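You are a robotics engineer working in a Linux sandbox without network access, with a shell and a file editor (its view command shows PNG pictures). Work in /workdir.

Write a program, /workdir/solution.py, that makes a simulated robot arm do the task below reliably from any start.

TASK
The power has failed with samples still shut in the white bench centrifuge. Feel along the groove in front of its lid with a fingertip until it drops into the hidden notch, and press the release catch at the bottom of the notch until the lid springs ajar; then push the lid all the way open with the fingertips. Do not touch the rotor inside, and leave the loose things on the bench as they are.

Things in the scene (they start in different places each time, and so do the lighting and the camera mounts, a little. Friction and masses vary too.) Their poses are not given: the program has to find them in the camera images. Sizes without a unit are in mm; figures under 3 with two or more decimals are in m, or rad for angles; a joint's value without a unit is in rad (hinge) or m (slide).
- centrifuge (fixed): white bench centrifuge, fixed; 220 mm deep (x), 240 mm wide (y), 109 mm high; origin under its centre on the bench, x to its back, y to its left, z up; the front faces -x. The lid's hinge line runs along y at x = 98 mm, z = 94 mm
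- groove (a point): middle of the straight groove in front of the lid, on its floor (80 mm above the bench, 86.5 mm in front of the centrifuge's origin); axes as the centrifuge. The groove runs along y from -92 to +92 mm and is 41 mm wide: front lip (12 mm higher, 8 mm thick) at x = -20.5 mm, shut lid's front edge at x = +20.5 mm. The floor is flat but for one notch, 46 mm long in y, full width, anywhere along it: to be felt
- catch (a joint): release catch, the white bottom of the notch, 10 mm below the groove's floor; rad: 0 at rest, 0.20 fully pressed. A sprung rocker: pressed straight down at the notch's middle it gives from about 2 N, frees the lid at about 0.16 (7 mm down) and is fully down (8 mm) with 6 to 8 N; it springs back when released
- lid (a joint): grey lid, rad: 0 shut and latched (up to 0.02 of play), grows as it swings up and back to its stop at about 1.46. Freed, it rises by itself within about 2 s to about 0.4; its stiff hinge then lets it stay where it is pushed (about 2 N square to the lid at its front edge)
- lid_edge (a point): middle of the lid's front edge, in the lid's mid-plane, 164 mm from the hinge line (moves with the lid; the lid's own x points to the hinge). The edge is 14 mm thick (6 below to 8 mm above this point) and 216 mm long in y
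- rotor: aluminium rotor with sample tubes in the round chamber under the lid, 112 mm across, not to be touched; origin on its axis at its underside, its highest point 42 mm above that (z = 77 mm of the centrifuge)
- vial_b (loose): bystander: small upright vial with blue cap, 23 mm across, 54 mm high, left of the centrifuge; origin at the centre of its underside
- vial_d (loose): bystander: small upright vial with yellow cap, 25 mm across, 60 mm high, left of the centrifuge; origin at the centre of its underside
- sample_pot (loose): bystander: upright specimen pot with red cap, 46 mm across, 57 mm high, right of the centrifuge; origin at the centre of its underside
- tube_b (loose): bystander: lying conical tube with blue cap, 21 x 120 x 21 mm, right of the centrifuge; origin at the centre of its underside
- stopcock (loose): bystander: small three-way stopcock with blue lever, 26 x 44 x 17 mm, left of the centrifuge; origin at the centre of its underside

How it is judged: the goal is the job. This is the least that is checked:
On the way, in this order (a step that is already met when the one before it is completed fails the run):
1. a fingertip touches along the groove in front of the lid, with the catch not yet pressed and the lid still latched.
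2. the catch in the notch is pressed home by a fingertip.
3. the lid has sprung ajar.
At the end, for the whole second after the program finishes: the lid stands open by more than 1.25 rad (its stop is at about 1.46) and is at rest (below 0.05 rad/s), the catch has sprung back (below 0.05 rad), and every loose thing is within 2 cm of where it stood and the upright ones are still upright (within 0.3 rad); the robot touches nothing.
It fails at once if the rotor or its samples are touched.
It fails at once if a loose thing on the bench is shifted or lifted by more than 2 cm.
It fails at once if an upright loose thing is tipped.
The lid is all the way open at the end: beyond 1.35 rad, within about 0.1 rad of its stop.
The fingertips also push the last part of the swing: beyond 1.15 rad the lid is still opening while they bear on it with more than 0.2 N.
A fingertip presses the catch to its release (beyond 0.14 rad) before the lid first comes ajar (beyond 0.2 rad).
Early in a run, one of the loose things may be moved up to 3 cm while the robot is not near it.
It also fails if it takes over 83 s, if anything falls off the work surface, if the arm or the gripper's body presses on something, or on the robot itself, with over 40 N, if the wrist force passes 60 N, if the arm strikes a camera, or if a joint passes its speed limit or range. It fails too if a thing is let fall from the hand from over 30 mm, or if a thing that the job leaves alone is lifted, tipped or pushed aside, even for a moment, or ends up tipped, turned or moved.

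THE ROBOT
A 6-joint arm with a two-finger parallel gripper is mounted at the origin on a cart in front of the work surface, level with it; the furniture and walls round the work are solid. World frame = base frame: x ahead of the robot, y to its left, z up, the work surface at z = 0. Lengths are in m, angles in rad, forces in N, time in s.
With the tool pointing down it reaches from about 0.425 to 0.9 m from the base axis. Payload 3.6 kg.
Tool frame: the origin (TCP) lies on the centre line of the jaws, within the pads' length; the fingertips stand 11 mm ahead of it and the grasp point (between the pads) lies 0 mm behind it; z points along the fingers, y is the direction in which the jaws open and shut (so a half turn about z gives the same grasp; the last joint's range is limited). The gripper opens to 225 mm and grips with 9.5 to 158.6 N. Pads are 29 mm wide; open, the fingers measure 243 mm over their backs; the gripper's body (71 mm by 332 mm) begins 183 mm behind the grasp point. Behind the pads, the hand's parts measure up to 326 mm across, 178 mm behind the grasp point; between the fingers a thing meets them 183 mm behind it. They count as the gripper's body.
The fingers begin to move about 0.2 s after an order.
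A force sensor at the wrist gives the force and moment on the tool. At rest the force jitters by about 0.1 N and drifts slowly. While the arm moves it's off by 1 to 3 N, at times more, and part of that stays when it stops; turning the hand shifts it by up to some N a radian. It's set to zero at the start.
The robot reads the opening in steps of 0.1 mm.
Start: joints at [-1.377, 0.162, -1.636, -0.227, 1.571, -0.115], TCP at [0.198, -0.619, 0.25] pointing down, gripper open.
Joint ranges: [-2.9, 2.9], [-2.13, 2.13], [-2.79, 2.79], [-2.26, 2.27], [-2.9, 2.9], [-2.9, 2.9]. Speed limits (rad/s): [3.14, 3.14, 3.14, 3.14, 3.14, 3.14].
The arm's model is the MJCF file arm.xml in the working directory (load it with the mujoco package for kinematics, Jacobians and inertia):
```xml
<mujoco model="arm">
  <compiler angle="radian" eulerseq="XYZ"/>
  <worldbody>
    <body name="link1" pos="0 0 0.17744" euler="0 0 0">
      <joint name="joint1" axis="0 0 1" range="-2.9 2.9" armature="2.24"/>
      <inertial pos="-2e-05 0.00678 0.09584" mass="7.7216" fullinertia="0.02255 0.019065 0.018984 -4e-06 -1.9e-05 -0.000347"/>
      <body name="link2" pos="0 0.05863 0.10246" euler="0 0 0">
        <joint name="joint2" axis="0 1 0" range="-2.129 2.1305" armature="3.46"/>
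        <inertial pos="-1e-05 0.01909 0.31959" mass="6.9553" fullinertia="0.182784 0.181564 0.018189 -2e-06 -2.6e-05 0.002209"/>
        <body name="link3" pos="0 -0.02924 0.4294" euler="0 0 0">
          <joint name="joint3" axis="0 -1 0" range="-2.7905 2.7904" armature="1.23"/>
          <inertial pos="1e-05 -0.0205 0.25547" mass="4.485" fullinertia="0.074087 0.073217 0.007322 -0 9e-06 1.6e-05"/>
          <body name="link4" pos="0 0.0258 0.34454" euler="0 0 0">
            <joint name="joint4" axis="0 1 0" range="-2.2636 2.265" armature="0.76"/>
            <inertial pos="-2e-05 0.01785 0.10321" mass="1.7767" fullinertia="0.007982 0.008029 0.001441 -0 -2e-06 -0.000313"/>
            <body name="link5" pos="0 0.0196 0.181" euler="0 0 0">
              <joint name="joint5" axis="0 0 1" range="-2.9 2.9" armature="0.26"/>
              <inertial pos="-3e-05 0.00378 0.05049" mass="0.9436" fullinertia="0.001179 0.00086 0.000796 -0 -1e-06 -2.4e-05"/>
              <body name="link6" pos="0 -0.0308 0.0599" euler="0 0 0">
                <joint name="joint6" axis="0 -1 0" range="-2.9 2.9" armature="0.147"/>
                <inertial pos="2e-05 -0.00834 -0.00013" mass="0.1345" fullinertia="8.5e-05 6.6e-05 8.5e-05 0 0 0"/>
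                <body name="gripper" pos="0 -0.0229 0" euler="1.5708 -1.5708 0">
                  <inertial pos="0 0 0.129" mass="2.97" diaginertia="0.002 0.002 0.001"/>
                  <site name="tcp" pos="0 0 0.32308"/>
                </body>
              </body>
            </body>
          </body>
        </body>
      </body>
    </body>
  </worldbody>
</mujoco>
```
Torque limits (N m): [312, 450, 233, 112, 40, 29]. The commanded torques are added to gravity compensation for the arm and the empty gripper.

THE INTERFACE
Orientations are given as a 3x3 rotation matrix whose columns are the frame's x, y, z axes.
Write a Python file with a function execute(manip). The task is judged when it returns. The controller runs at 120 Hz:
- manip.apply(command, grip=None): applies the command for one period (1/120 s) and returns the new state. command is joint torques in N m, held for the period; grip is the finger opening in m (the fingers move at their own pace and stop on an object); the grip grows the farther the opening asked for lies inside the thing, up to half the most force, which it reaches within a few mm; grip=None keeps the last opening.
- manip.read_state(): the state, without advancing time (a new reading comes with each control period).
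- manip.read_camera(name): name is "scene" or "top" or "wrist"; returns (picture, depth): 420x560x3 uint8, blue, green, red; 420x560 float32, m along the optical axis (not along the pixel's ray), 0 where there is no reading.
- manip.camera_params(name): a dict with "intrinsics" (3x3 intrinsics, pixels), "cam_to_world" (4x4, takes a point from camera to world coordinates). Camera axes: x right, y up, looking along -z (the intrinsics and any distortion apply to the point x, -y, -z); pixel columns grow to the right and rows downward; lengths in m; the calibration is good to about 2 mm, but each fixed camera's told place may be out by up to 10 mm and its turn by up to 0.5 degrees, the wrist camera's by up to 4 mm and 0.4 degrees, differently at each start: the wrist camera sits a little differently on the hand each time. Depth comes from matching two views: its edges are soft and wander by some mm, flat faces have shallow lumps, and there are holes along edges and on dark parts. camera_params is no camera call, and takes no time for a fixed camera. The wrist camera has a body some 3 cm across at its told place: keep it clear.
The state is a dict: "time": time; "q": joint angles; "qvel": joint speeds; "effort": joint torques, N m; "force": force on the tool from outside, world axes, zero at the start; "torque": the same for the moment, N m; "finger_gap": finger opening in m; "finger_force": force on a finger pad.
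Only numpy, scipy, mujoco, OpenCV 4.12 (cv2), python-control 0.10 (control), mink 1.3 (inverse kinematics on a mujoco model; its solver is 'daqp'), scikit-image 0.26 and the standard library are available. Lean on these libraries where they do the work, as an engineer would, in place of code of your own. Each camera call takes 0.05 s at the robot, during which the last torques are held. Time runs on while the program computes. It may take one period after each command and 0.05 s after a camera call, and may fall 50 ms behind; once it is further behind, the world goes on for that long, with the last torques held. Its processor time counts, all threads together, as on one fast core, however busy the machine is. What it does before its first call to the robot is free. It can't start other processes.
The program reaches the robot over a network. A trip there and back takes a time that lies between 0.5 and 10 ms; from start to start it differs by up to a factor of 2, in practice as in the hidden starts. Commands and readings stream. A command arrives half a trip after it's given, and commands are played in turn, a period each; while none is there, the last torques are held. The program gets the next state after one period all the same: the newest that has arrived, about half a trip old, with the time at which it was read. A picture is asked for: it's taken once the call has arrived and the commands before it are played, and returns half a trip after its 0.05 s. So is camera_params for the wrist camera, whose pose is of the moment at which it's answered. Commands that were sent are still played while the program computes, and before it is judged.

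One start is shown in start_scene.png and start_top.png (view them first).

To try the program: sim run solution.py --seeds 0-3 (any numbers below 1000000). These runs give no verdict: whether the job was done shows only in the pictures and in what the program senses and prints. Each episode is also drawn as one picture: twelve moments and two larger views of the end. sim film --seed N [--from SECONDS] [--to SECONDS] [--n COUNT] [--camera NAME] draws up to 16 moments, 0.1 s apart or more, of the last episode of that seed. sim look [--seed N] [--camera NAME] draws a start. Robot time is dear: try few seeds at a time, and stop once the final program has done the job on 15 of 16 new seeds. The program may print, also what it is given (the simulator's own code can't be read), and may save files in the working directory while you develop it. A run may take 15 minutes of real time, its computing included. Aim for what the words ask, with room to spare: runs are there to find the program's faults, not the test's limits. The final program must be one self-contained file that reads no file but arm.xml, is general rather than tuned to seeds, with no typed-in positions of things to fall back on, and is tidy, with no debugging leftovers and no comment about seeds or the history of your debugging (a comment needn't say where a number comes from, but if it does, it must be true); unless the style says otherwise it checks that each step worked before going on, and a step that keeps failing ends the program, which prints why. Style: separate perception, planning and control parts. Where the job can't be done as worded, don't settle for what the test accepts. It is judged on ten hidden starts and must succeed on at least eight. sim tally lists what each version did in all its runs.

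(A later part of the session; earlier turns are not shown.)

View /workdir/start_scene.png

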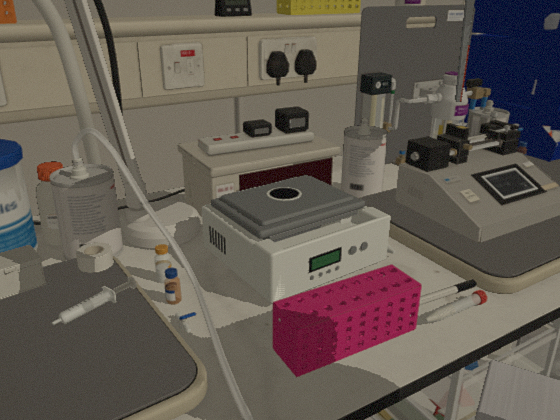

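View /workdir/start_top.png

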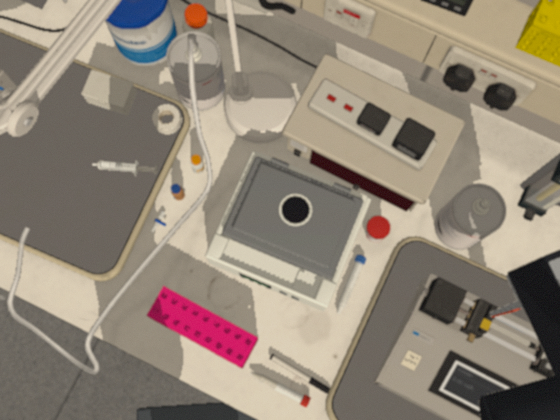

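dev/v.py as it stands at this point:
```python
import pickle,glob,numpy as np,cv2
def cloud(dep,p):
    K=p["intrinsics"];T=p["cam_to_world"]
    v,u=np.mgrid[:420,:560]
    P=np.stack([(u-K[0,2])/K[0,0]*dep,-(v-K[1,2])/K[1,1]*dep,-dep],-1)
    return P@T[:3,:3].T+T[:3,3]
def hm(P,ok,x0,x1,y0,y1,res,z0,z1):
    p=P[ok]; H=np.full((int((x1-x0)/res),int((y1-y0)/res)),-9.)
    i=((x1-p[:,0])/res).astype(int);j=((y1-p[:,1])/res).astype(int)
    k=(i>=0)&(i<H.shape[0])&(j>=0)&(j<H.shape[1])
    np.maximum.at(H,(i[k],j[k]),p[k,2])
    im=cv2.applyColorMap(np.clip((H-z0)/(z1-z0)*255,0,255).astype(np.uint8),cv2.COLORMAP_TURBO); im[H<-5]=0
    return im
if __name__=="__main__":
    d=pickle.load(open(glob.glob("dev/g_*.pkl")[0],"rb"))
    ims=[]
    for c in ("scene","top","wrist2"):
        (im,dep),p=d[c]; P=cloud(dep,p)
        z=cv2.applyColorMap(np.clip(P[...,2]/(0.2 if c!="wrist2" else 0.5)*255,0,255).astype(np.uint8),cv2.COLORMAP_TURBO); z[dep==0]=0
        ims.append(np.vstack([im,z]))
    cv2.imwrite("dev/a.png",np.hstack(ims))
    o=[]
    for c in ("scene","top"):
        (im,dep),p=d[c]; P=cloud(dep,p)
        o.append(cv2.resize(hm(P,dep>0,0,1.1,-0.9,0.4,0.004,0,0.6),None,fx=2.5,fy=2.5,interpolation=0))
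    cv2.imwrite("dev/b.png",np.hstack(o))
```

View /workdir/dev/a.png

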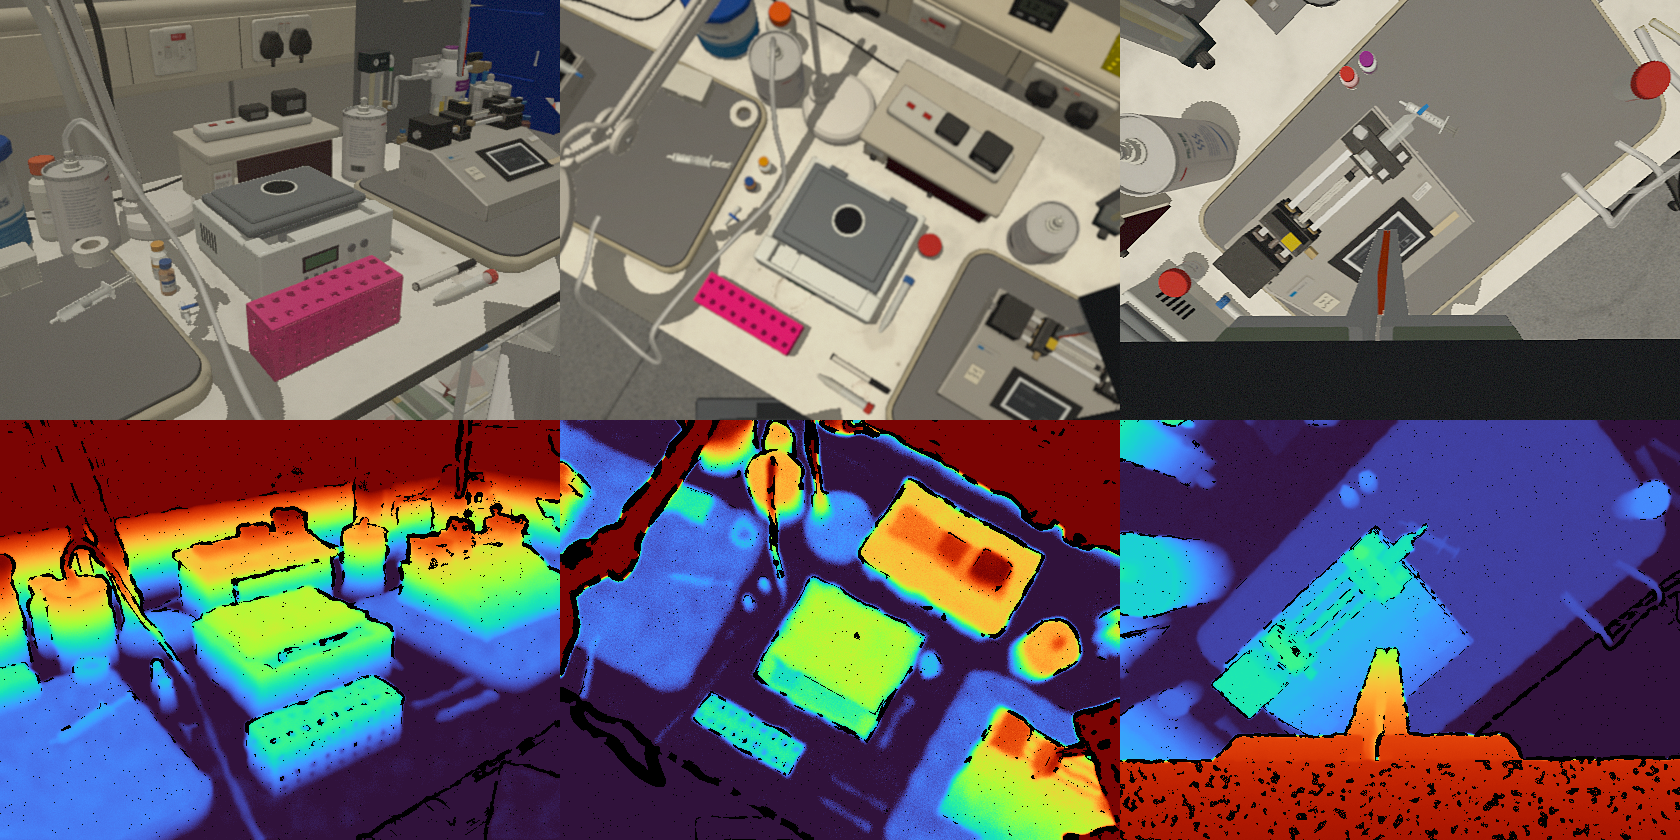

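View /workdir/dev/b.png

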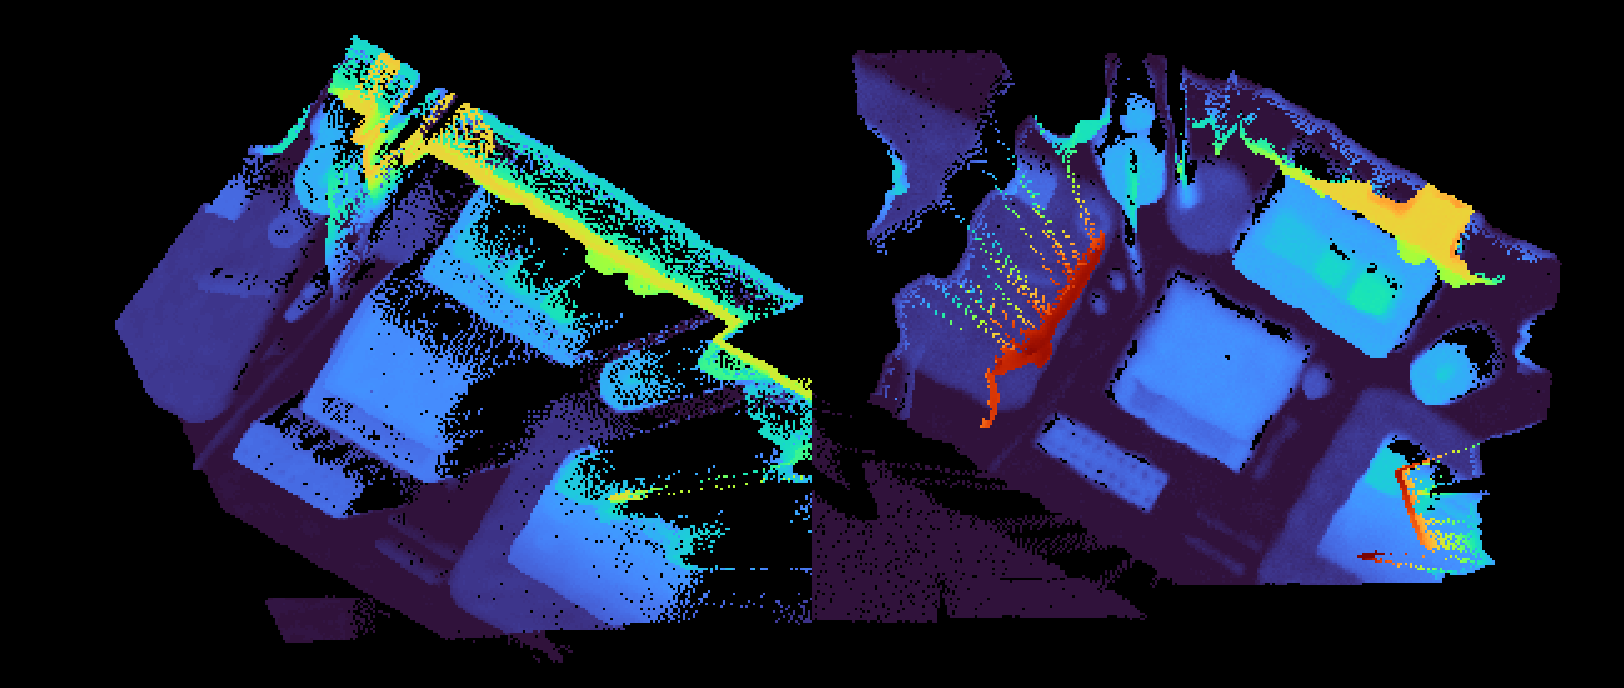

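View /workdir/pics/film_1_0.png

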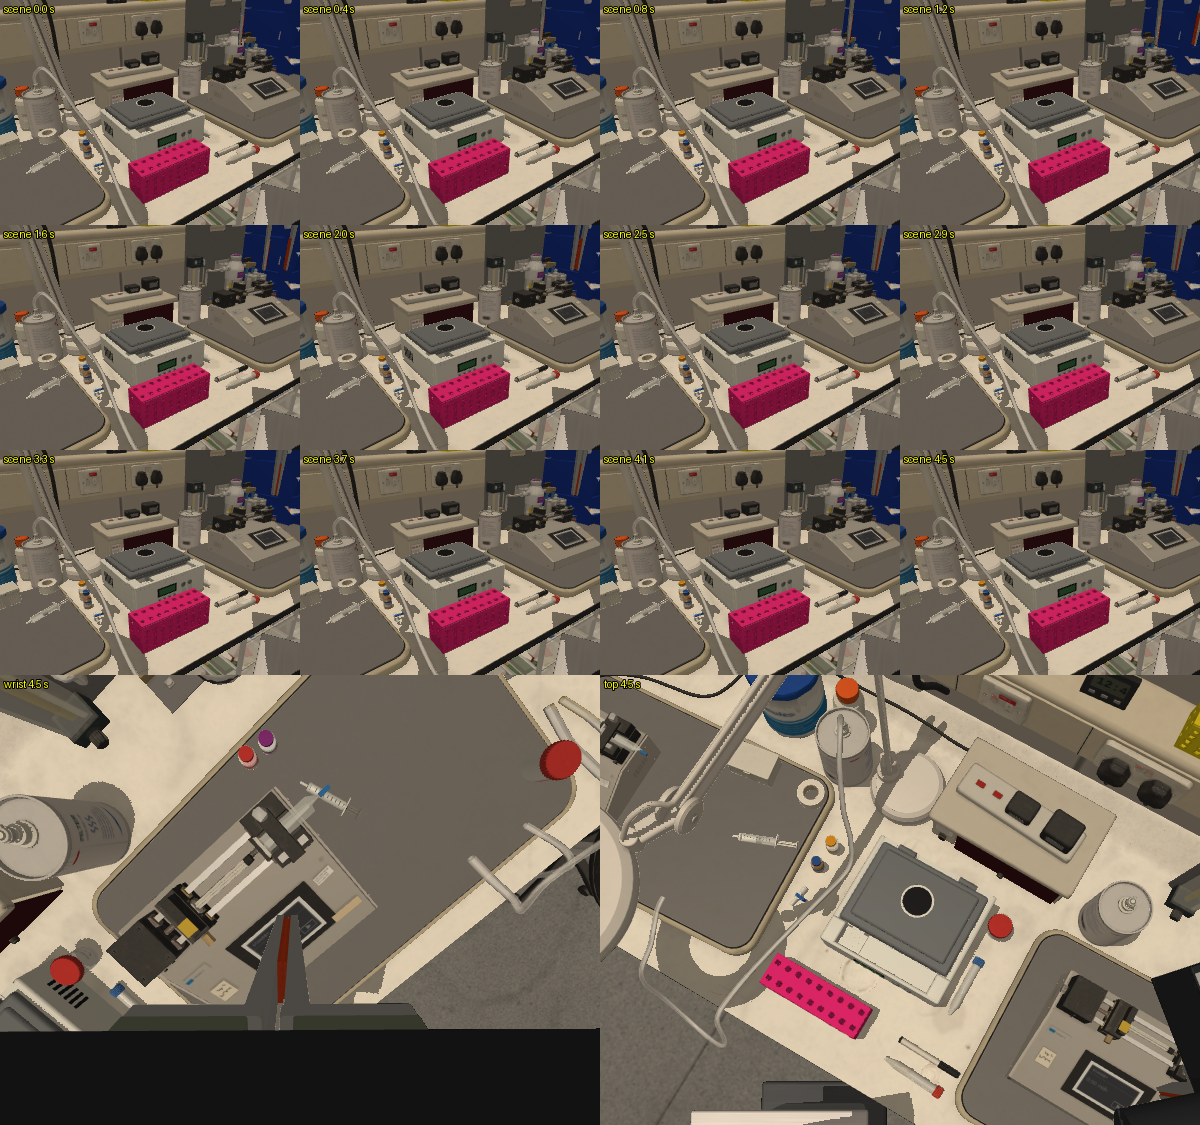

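```bash
cd /workdir; cat > dev/k.py <<'E'
import mujoco,mink,numpy as np,pickle,glob,cv2,time
from scipy.spatial.transform import Rotation as Ro
import sys; sys.path.insert(0,"dev")
from v import *
m=mujoco.MjModel.from_xml_path("arm.xml"); c=mink.Configuration(m)
q0=np.array([-1.377, 0.162, -1.636, -0.227, 1.571, -0.115]); c.update(q0)
T=c.get_transform_frame_to_world("tcp","site").as_matrix(); print(T.round(3))
d=pickle.load(open(glob.glob("dev/g_*.pkl")[0],"rb"))
print((np.linalg.inv(T)@d["wrist2"][1]["cam_to_world"]).round(4))
yaw=-0.52;C=np.array([0.51,-0.235,0]);Rc=Ro.from_euler("z",yaw).as_matrix()
task=mink.FrameTask("tcp","site",1,1)
for p,phi in [((-.0865,0,.08),0),((-.0865,.08,.08),0),((-.0865,-.08,.08),0),((-.07,0,.14),0.2),((-.07,0,.14),0.35),((-.07,0,.14),0.5),((0.06,0,.24),0.2),((0.06,0,.24),0.4),((-.09,0,.2),0),((-.15,0,.2),0)]:
    R=Rc@Ro.from_euler("y",-phi).as_matrix()@np.diag([-1,1,-1.]) if (T[:2,0]@T[:2,3])<0 else Rc@Ro.from_euler("y",-phi).as_matrix()@np.diag([1,-1,-1.])
    task.set_target(mink.SE3.from_rotation_and_translation(mink.SO3.from_matrix(R),C+Rc@p)); c.update(q0)
    t=time.time()
    for i in range(30): c.integrate_inplace(mink.solve_ik(c,[task],1,"daqp",1e-4),1)
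    print(p,phi,c.q.round(2),np.abs(task.compute_error(c)).max().round(5),c.data.body("link4").xpos.round(2),c.data.body("link3").xpos.round(2),(time.time()-t)/30)
(im,dep),p=d["wrist2"]; P=(cloud(dep,p)-T[:3,3])@T[:3,:3]
for z in np.arange(0.015,-0.13,-0.01):
    k=(abs(P[...,2]-z)<0.003)&(abs(P[...,1])<0.04)&(abs(P[...,0])<0.05)&(dep>0)
    if k.sum(): print(round(z,3),k.sum(),np.percentile(P[k][:,0],[5,50,95]).round(4),np.percentile(P[k][:,1],[2,98]).round(4))
cv2.imwrite("dev/a.png",np.hstack([cv2.resize(im[210:350,220:320],None,fx=6,fy=6,interpolation=0),cv2.resize(d["wrist"][0][0][210:350,20:170],None,fx=6,fy=6,interpolation=0)]))
E
python dev/k.py
```

View /workdir/dev/a.png

```text
[[ 0.304 -0.953  0.     0.198]
 [-0.953 -0.304  0.    -0.619]
 [-0.    -0.    -1.     0.249]
 [ 0.     0.     0.     1.   ]]
[[-3.000e-04  9.751e-01  2.219e-01  9.110e-02]
 [ 1.000e+00  1.000e-04  6.000e-04  1.120e-02]
 [ 5.000e-04  2.219e-01 -9.751e-01 -2.831e-01]
 [ 0.000e+00  0.000e+00  0.000e+00  1.000e+00]]
(-0.0865, 0, 0.08) 0 [-0.57 -0.01 -2.41 -0.82  1.57 -0.05] 0.0 [ 0.22 -0.08  0.46] [0.01 0.03 0.71] 0.0002162774403889974
(-0.0865, 0.08, 0.08) 0 [-0.41  0.02 -2.37 -0.82  1.57  0.11] 0.0 [ 0.25 -0.05  0.46] [0.02 0.02 0.71] 0.00015659332275390624
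(-0.0865, -0.08, 0.08) 0 [-0.74 -0.02 -2.41 -0.82  1.57 -0.22] 0.0 [ 0.2  -0.11  0.46] [0.01 0.03 0.71] 0.00015136400858561198
(-0.07, 0, 0.14) 0.2 [-0.58 -0.17 -2.51 -0.98  1.58 -0.06] 0.0 [ 0.18 -0.05  0.46] [-0.04  0.06  0.7 ] 0.0002023140589396159
(-0.07, 0, 0.14) 0.35 [-0.59 -0.11 -2.71 -1.38  1.6  -0.07] 0.0 [ 0.14 -0.03  0.41] [-0.02  0.05  0.71] 0.0001548131306966146
(-0.07, 0, 0.14) 0.5 [-0.58  0.03 -2.79 -1.74  1.6  -0.05] 0.03254 [ 0.13 -0.02  0.38] [0.03 0.02 0.71] 0.00015256404876708984
(0.06, 0, 0.24) 0.2 [-0.57 -0.01 -2.03 -0.64  1.58 -0.05] 0.0 [ 0.29 -0.12  0.56] [0.01 0.03 0.71] 0.000150148073832194
(0.06, 0, 0.24) 0.4 [-0.57 -0.05 -2.3  -1.07  1.59 -0.05] 0.0 [ 0.24 -0.09  0.49] [-0.    0.04  0.71] 0.00015302499135335287
(-0.09, 0, 0.2) 0 [-0.57 -0.23 -2.16 -0.36  1.57 -0.05] 0.0 [ 0.22 -0.08  0.58] [-0.07  0.08  0.7 ] 0.00015213489532470704
(-0.15, 0, 0.2) 0 [-0.58 -0.4  -2.26 -0.29  1.57 -0.06] 0.0 [ 0.17 -0.04  0.58] [-0.12  0.12  0.68] 0.0001684268315633138
0.015 11 [0.0066 0.0086 0.0095] [-0.0101  0.0081]
0.005 20 [-0.004   0.0104  0.0115] [-0.0193  0.0095]
-0.005 52 [0.0007 0.0109 0.0119] [-0.0135  0.0102]
-0.015 46 [0.0032 0.0107 0.0113] [-0.0125  0.0106]
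-0.025 50 [0.0056 0.0109 0.0113] [-0.0107  0.0111]
-0.035 55 [0.006  0.0112 0.0118] [-0.0108  0.0168]
-0.045 65 [-0.0032  0.0115  0.0124] [-0.012   0.0137]
-0.055 98 [0.0077 0.0116 0.0125] [-0.0115  0.0112]
-0.065 102 [0.0015 0.0113 0.0118] [-0.0134  0.0111]
-0.075 125 [0.0007 0.0115 0.0121] [-0.0106  0.0124]
-0.085 135 [0.0083 0.0115 0.0121] [-0.012   0.0117]
-0.095 345 [-0.0099  0.0069  0.0121] [-0.0101  0.0117]
-0.105 181 [-0.013   0.0117  0.0126] [-0.0131  0.0123]
-0.115 216 [-0.0012  0.0119  0.0128] [-0.012   0.0144]
-0.125 241 [-0.0003  0.0118  0.0125] [-0.0128  0.0137]
```

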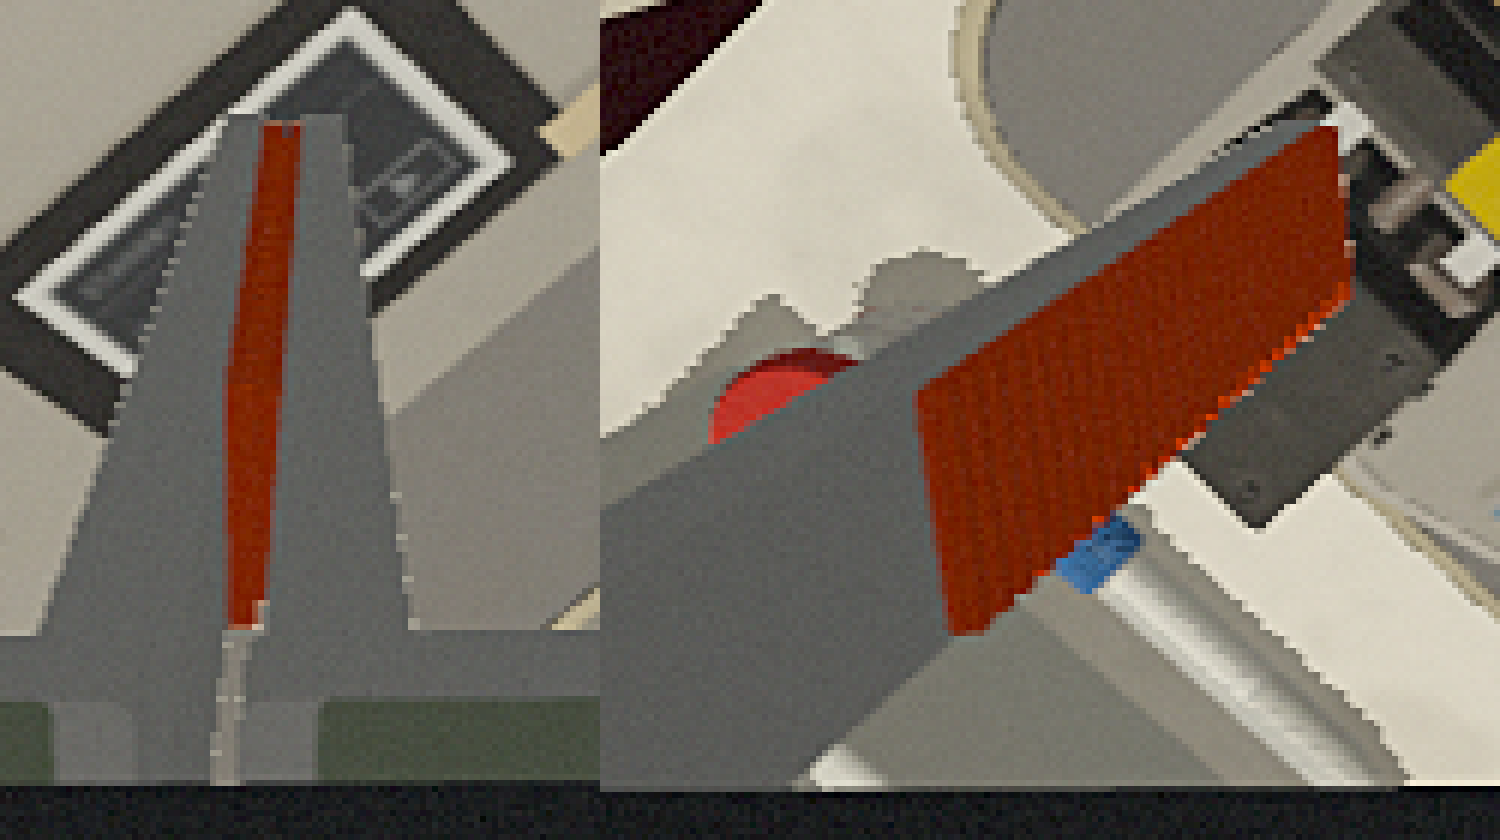

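```bash
cd /workdir; cat > dev/base.py <<'E'
import cv2
import mink
import mujoco
import numpy as np
from scipy.spatial.transform import Rotation, Slerp
DT=1/120
def rot(axis,a): return Rotation.from_euler(axis,a).as_matrix()
def cloud(dep,p):
    K=p["intrinsics"];T=p["cam_to_world"]
    v,u=np.nonzero(dep>0); d=dep[v,u]
    P=np.stack([(u-K[0,2])/K[0,0]*d,-(v-K[1,2])/K[1,1]*d,-d],-1)
    return P@T[:3,:3].T+T[:3,3]
def coarse(P):
    P=P[(P[:,2]>0.065)&(P[:,2]<0.13)]
    cell=0.004; lo=P[:,:2].min(0); ij=((P[:,:2]-lo)/cell).astype(int)
    g=np.zeros(ij.max(0)+1,np.uint8); g[ij[:,0],ij[:,1]]=1
    g=cv2.morphologyEx(g,cv2.MORPH_CLOSE,np.ones((2,2),np.uint8))
    g=cv2.morphologyEx(g,cv2.MORPH_OPEN,cv2.getStructuringElement(cv2.MORPH_ELLIPSE,(7,7)))
    n,lab=cv2.connectedComponents(g); best=None
    for k in range(1,n):
        Q=P[lab[ij[:,0],ij[:,1]]==k]
        if len(Q)<500: continue
        c,s,a=cv2.minAreaRect(Q[:,:2].astype(np.float32))
        e=np.abs(np.sort(s)-[.22,.24]).max()
        if best is None or e<best[0]: best=(e,np.array([*c,0]),np.radians(a),Q)
    e,c,a,Q=best
    def h(y):
        L=(Q-c)@rot("z",y); return np.median(L[(abs(L[:,0]+.0865)<.012)&(abs(L[:,1])<.07),2])
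    y=min([a+k*np.pi/2 for k in range(4)],key=h)
    return c,(y+np.pi)%(2*np.pi)-np.pi,e
class Arm:
    def __init__(s,manip):
        s.manip=manip; s.m=mujoco.MjModel.from_xml_path("arm.xml"); s.d=mujoco.MjData(s.m)
        s.cfg=mink.Configuration(s.m); s.task=mink.FrameTask("tcp","site",1,1)
        s.st=manip.read_state(); s.q=s.st["q"].copy(); s.qd=np.zeros(6); s.cfg.update(s.q)
        T=s.cfg.get_transform_frame_to_world("tcp","site").as_matrix(); s.p=T[:3,3].copy(); s.R=T[:3,:3].copy()
        s.I=np.zeros(6); s.M=np.zeros((6,6)); s.log=[]; s.tag=0
    def step(s,p,R):
        s.p,s.R=p,R
        s.task.set_target(mink.SE3.from_rotation_and_translation(mink.SO3.from_matrix(R),p))
        for _ in range(2): s.cfg.integrate_inplace(mink.solve_ik(s.cfg,[s.task],1,"daqp",1e-6),1)
        q=s.cfg.q; qd=(q-s.q)/DT; qdd=(qd-s.qd)/DT
        e=s.q-s.st["q"]; ed=s.qd-s.st["qvel"]; s.q,s.qd=q,qd
        s.d.qpos[:]=s.st["q"]; mujoco.mj_forward(s.m,s.d); mujoco.mj_fullM(s.m,s.M,s.d.qM) if hasattr(s.d,"qM") else mujoco.mj_fullM(s.m,s.d,s.M)
        w=22.
        s.I+=e*DT
        tau=s.M@(np.clip(qdd,-10,10)+w*w*(e+4*s.I)+1.6*w*ed)
        s.st=s.manip.apply(tau,0.0)
        x=s.d.site("tcp").xpos
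        s.log.append(np.r_[s.st["time"],s.tag,p,x,s.st["force"],s.st["q"],q,s.st["qvel"],qd,tau,s.st["torque"]])
    def move(s,p,R,T):
        p0=s.p.copy(); sl=Slerp([0,1],Rotation.from_matrix([s.R,R])); n=int(T/DT)
        for i in range(1,n+1):
            u=i/n;u=u**3*(10-15*u+6*u*u)
            s.step(p0+u*(p-p0),sl(min(u,1)).as_matrix())
    def hold(s,T):
        for i in range(int(T/DT)): s.step(s.p,s.R)
E
python - <<'E'
import mujoco;print(mujoco.__version__, mujoco.mj_fullM.__doc__)
import sys;sys.path.insert(0,"/workdir/dev")
from base import *
import pickle,glob
d=pickle.load(open(glob.glob("/workdir/dev/g_*.pkl")[0],"rb"))
print(coarse(cloud(d["top"][0][1],d["top"][1])))
import os;os.chdir("/workdir")
class M:
    def read_state(s): return d["s"]
    def apply(s,*a): return d["s"]
a=Arm(M());a.hold(.1)
E
cat dev/base.py > dev/e1.py; cat >> dev/e1.py <<'E'
import pickle,time
def execute(m):
    a=Arm(m); D={}
    def snap(k,c): D[k]=(m.read_camera(c),m.camera_params(c),a.st["q"].copy())
    snap("top","top")
    c,y,e=coarse(cloud(D["top"][0][1],D["top"][1])); print(c,y,e); D["c"]=(c,y)
    Rc=rot("z",y); R=Rc@np.diag([1.,-1,-1])
    a.st=m.read_state()
    a.move(a.p+[0,0,.04],a.R,0.8)
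    a.move(c+Rc@[-.0865,0,.29],R,3.5); a.hold(.3); snap("w0","wrist"); snap("scene","scene")
    a.move(c+Rc@[-.12,0,.16],R,1.5); a.hold(.5); snap("w1","wrist")
    a.move(c+Rc@[-.0865,0,.135],R,1.); a.hold(.5); snap("w2","wrist")
    a.tag=1
    a.move(c+Rc@[-.0865,0.07,.135],R,2.5); a.hold(.5)
    a.move(c+Rc@[-.0865,-0.07,.135],R,5); a.hold(.5)
    a.move(c+Rc@[-.0865,-0.07,.155],R,2); a.hold(.5)
    a.move(c+Rc@[-.0865,-0.07,.135],R,2); a.hold(.5)
    D["log"]=np.array(a.log)
    pickle.dump(D,open("/workdir/dev/e1_%d.pkl"%int(time.time()*10%1e6),"wb"))
E
sim run dev/e1.py --seeds 1
```

```text
3.10.0 mj_fullM(m: mujoco._structs.MjModel, d: mujoco._structs.MjData, dst: typing.Annotated[numpy.typing.NDArray[numpy.float64], "[m, n]", "flags.writeable", "flags.c_contiguous"]) -> None

Convert sparse inertia matrix into full (i.e. dense) matrix.

(array([ 0.49727076, -0.23271078,  0.        ]), np.float64(-0.5367667090291679), np.float64(0.007715224027633666))
seed 1: stopped at 0.05 s: the program stopped with an error, or used up its computing time (0.05 s)
  peaks (forces smoothed over 0.04 s; joint_speed as a share of its limit): {'wrist_N': 0.79, 'joint_speed': 0.0}
  printed:
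    Traceback (most recent call last):
      File "/workdir/dev/e1.py", line 66, in execute
        a.move(a.p+[0,0,.04],a.R,0.8)
        ~~~~~~^^^^^^^^^^^^^^^^^^^^^^^
      File "/workdir/dev/e1.py", line 55, in move
        s.step(p0+u*(p-p0),sl(min(u,1)).as_matrix())
        ~~~~~~^^^^^^^^^^^^^^^^^^^^^^^^^^^^^^^^^^^^^^
      File "/workdir/dev/e1.py", line 44, in step
        s.d.qpos[:]=s.st["q"]; mujoco.mj_forward(s.m,s.d); mujoco.mj_fullM(s.m,s.M,s.d.qM) if hasattr(s.d,"qM") else mujoco.mj_fullM(s.m,s.d,s.M)
                                                           ~~~~~~~~~~~~~~~^^^^^^^^^^^^^^^^
    TypeError: mj_fullM(): incompatible function arguments. The following argument types are supported:
        1. (m: mujoco._structs.MjModel, d: mujoco._structs.MjData, dst: typing.Annotated[numpy.typing.NDArray[numpy.float64], "[m, n]", "flags.writeable", "flags.c_contiguous"]) -> None
    
    Invoked with: <mujoco._structs.MjModel object at 0x7fddd51db5f0>, array([[0., 0., 0., 0., 0., 0.],
           [0., 0., 0., 0., 0., 0.],
           [0., 0., 0., 0., 0., 0.],
           [0., 0., 0., 0., 0., 0.],
           [0., 0., 0., 0., 0., 0.],
           [0., 0., 0., 0., 0., 0.]]), array([ 5.04377549e+00,  8.04625862e+00, -2.91840530e-01,  3.50386205e+00,
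           -2.03359599e+00, -7.66685465e-02,  1.12029451e+00, -7.88388566e-01,
            6.36784825e-01,  4.07869919e-02,  3.62237021e-01,  5.04922014e-06,
           -1.38512227e-05,  1.56547844e-05,  3.51412741e-01,  1.48066002e-01,
            7.21934083e-07, -2.84846289e-07,  4.44071522e-07,  4.28427939e-07,
           -1.05463592e-03])
    [ 0.49743721 -0.26151121  0.        ] -0.4401792491932017 0.00567915916442871
1 run
Traceback (most recent call last):
  File "<stdin>", line 11, in <module>
  File "/workdir/dev/base.py", line 57, in hold
    for i in range(int(T/DT)): s.step(s.p,s.R)
                               ~~~~~~^^^^^^^^^
  File "/workdir/dev/base.py", line 44, in step
    s.d.qpos[:]=s.st["q"]; mujoco.mj_forward(s.m,s.d); mujoco.mj_fullM(s.m,s.M,s.d.qM) if hasattr(s.d,"qM") else mujoco.mj_fullM(s.m,s.d,s.M)
                                                       ~~~~~~~~~~~~~~~^^^^^^^^^^^^^^^^
TypeError: mj_fullM(): incompatible function arguments. The following argument types are supported:
    1. (m: mujoco._structs.MjModel, d: mujoco._structs.MjData, dst: typing.Annotated[numpy.typing.NDArray[numpy.float64], "[m, n]", "flags.writeable", "flags.c_contiguous"]) -> None

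Invoked with: <mujoco._structs.MjModel object at 0x7f9651a5df30>, array([[0., 0., 0., 0., 0., 0.],
       [0., 0., 0., 0., 0., 0.],
       [0., 0., 0., 0., 0., 0.],
       [0., 0., 0., 0., 0., 0.],
       [0., 0., 0., 0., 0., 0.],
       [0., 0., 0., 0., 0., 0.]]), array([ 5.04378159e+00,  8.04621584e+00, -2.91836194e-01,  3.50386097e+00,
       -2.03357406e+00, -7.66744249e-02,  1.12029451e+00, -7.88388027e-01,
        6.36776282e-01,  4.07898381e-02,  3.62237021e-01,  3.91007802e-06,
       -1.11245617e-05,  1.26026943e-05,  3.51411438e-01,  1.48066002e-01,
        7.21934155e-07, -2.75623271e-07,  4.34896215e-07,  4.37592824e-07,
       -1.05463588e-03])
```

```bash
cd /workdir; sed -i 's/mujoco.mj_fullM(s.m,s.M,s.d.qM) if hasattr(s.d,"qM") else //' dev/base.py dev/e1.py; sim run dev/e1.py --seeds 1
cat > dev/p.py <<'E'
import pickle,glob,sys,os,numpy as np,cv2
import matplotlib; matplotlib.use("Agg"); import matplotlib.pyplot as plt
sys.path.insert(0,"dev"); import v
D=pickle.load(open(max(glob.glob("dev/e1_*.pkl"),key=os.path.getmtime),"rb")); L=D["log"]
f,a=plt.subplots(4,1,figsize=(16,14)); t=L[:,0]
a[0].plot(t,(L[:,5:8]-L[:,2:5])*1e3); a[1].plot(t,L[:,8:11]); a[2].plot(t,L[:,35:41]); a[2].legend("123456"); a[3].plot(t,L[:,23:29]); [x.grid() for x in a]
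plt.tight_layout();plt.savefig("dev/b.png")
ims=[]
for k in ("w0","w1","w2"):
    (im,dep),p,q=D[k]; P=v.cloud(dep,p)
    z=cv2.applyColorMap(np.clip((P[...,2]-.06)/.06*255,0,255).astype(np.uint8),cv2.COLORMAP_TURBO); z[dep==0]=0
    ims.append(np.vstack([im,z]))
cv2.imwrite("dev/a.png",np.hstack(ims))
E
python dev/p.py
```

View /workdir/dev/a.png

View /workdir/dev/b.png

```text
seed 1: ran (23.16 s)
  peaks (forces smoothed over 0.04 s; joint_speed as a share of its limit): {'wrist_N': 2.52, 'joint_speed': 0.16}
  printed:
    [ 0.49743721 -0.26151121  0.        ] -0.4401792491932017 0.00567915916442871
seed 1 drawn, picture: /workdir/pics/film_3_1.png
1 run
```

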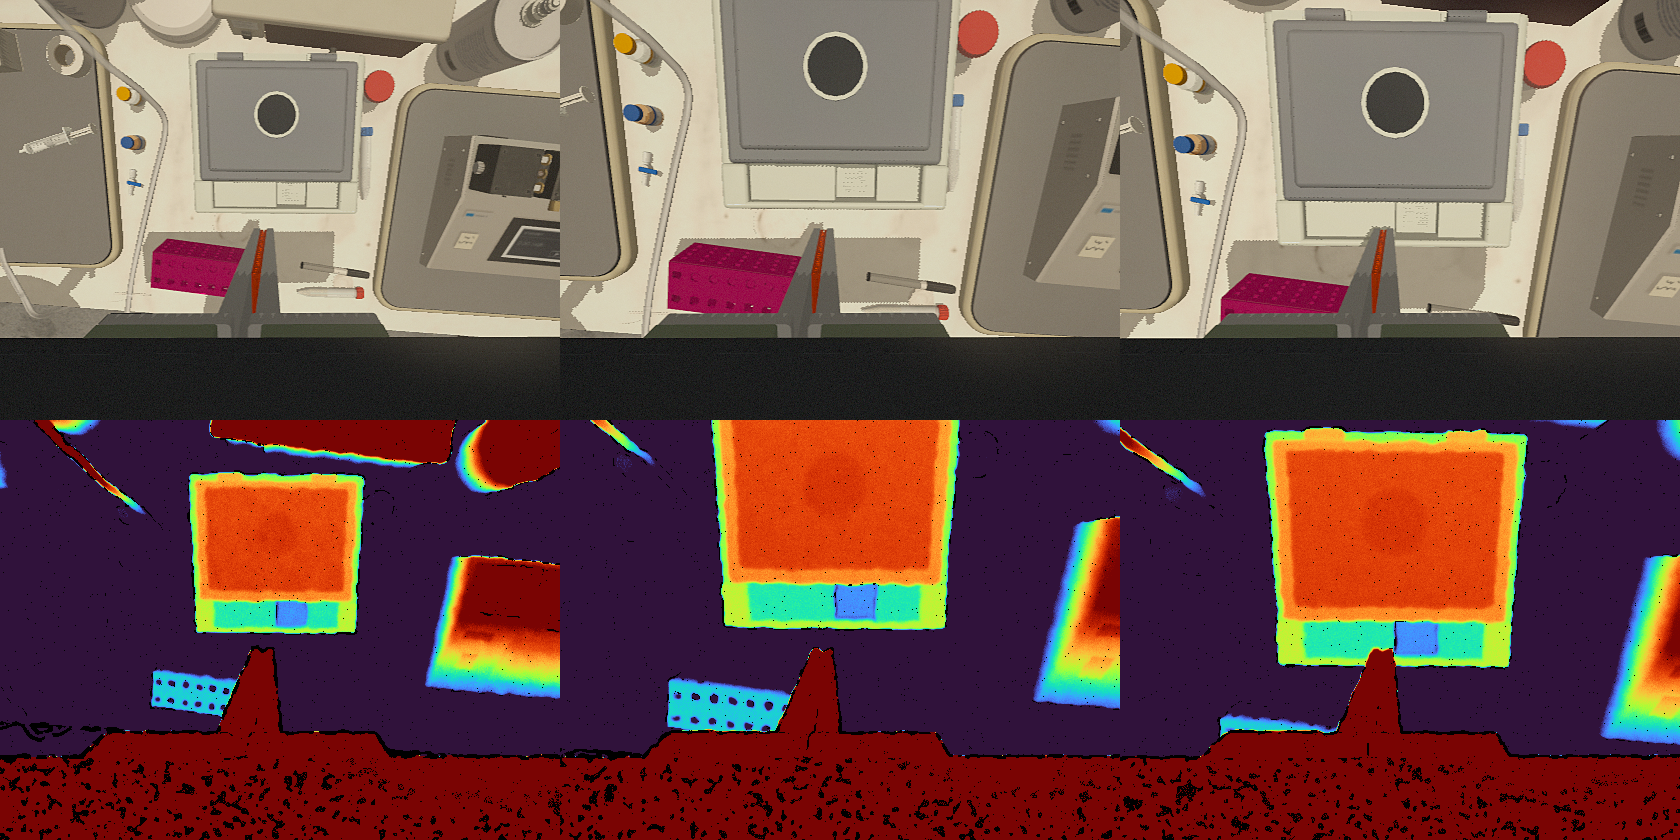

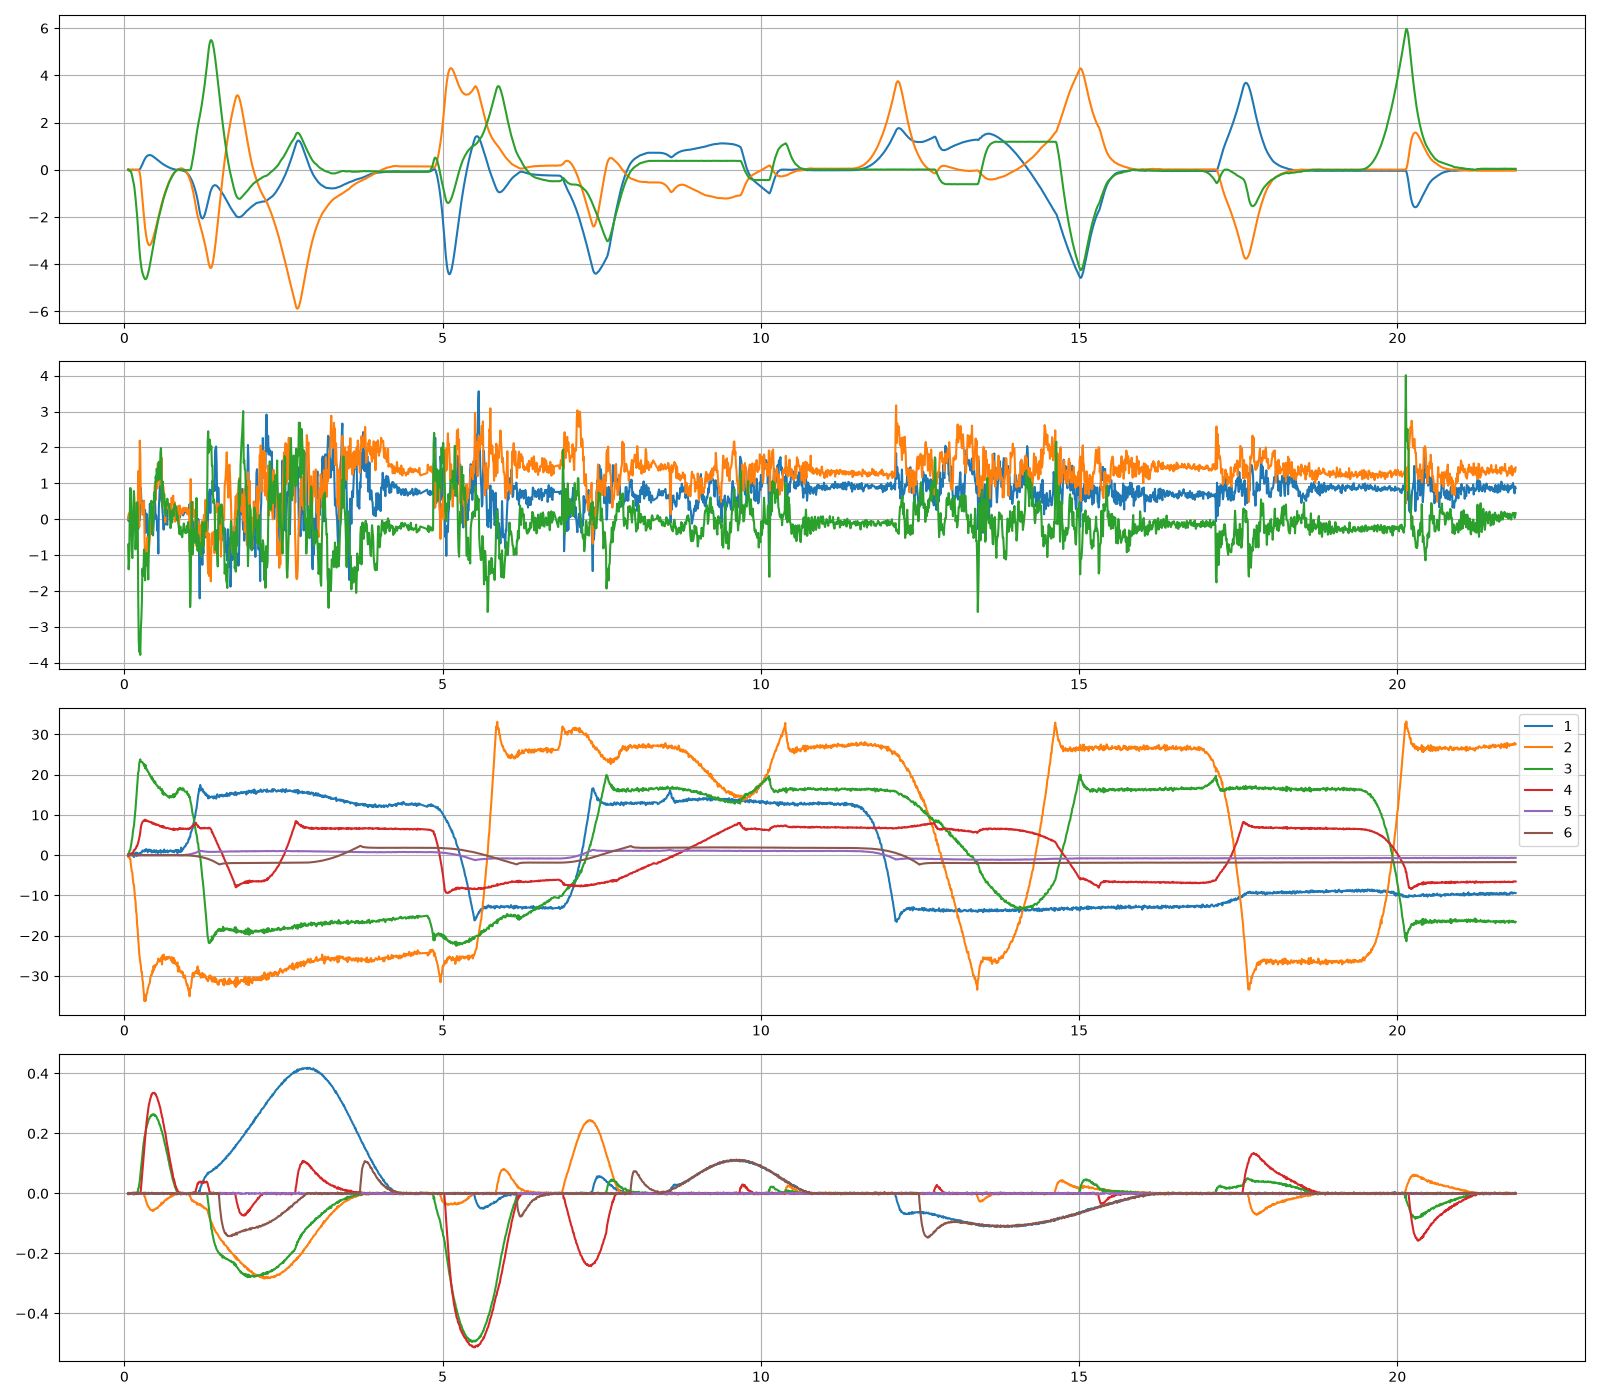

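```bash
cd /workdir; cat > dev/id.py <<'E'
import pickle,glob,sys,os,numpy as np,mujoco
import matplotlib; matplotlib.use("Agg"); import matplotlib.pyplot as plt
from scipy.signal import savgol_filter as sg
D=pickle.load(open(max(glob.glob("dev/e1_*.pkl"),key=os.path.getmtime),"rb")); L=D["log"]
t=L[:,0];q=L[:,11:17];v=L[:,23:29];tau=L[:,35:41]
print(np.unique(np.diff(t).round(4),return_counts=True), t[:5])
m=mujoco.MjModel.from_xml_path("arm.xml");d=mujoco.MjData(m)
a=sg(v,7,2,deriv=1,delta=1/120,axis=0);F=np.zeros_like(a);G=F.copy();M=np.zeros((6,6))
for i in range(len(t)):
    d.qpos[:]=q[i];d.qvel[:]=0;mujoco.mj_forward(m,d);G[i]=d.qfrc_bias;d.qvel[:]=v[i];mujoco.mj_forward(m,d);mujoco.mj_fullM(m,d,M)
    F[i]=tau[max(i-1,0)]-M@a[i]-(d.qfrc_bias-G[i])
print(M.round(2)); print(G[::300].round(1)); print("noise",v[1370:1400].std(0),q[1370:1400].std(0))
f,ax=plt.subplots(3,3,figsize=(18,14));ax=ax.ravel()
for j in range(6): ax[j].scatter(v[:,j],F[:,j],c=t,s=4);ax[j].grid()
k=(t>19.8)&(t<20.5)
ax[6].plot(t[k],tau[k,1],".-");ax[6].plot(t[k],F[k,1],".-");ax[7].plot(t[k],v[k,1],".-");ax[7].plot(t[k],np.gradient(q[:,1],t)[k],".-");ax[8].plot(t[k],q[k,1],".-")
plt.tight_layout();plt.savefig("dev/b.png")
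E
python dev/id.py
```

View /workdir/dev/b.png

```text
(array([0.0083, 0.0084, 0.0584, 0.0667, 0.1083]), array([1726,  862,    1,    1,    1])) [0.0583 0.0667 0.075  0.0833 0.0917]
[[ 3.67 -0.24 -0.13  0.04  0.26 -0.  ]
 [-0.24  6.2  -1.11  0.51  0.   -0.  ]
 [-0.13 -1.11  3.51 -0.79 -0.   -0.  ]
 [ 0.04  0.51 -0.79  1.12  0.   -0.  ]
 [ 0.26  0.   -0.    0.    0.36  0.  ]
 [-0.   -0.   -0.   -0.    0.    0.15]]
[[  0.  -51.9  41.4 -11.3  -0.   -0. ]
 [  0.  -32.7  42.  -11.3  -0.    0. ]
 [  0.  -24.1  41.9 -11.2  -0.   -0. ]
 [  0.  -28.2  36.8 -11.3  -0.    0. ]
 [  0.  -28.4  36.9 -11.3  -0.    0. ]
 [  0.  -28.6  36.8 -11.3  -0.   -0. ]
 [  0.  -29.3  36.7 -11.2  -0.    0. ]
 [  0.  -29.8  37.2 -11.3  -0.   -0. ]
 [  0.  -29.   37.8 -11.2  -0.    0. ]]
noise [0.00126831 0.00094322 0.00144228 0.00137968 0.00114685 0.00121829] [3.23577862e-06 3.01419701e-06 3.03465166e-06 2.97106879e-06
 3.21161868e-06 3.49404624e-06]
```

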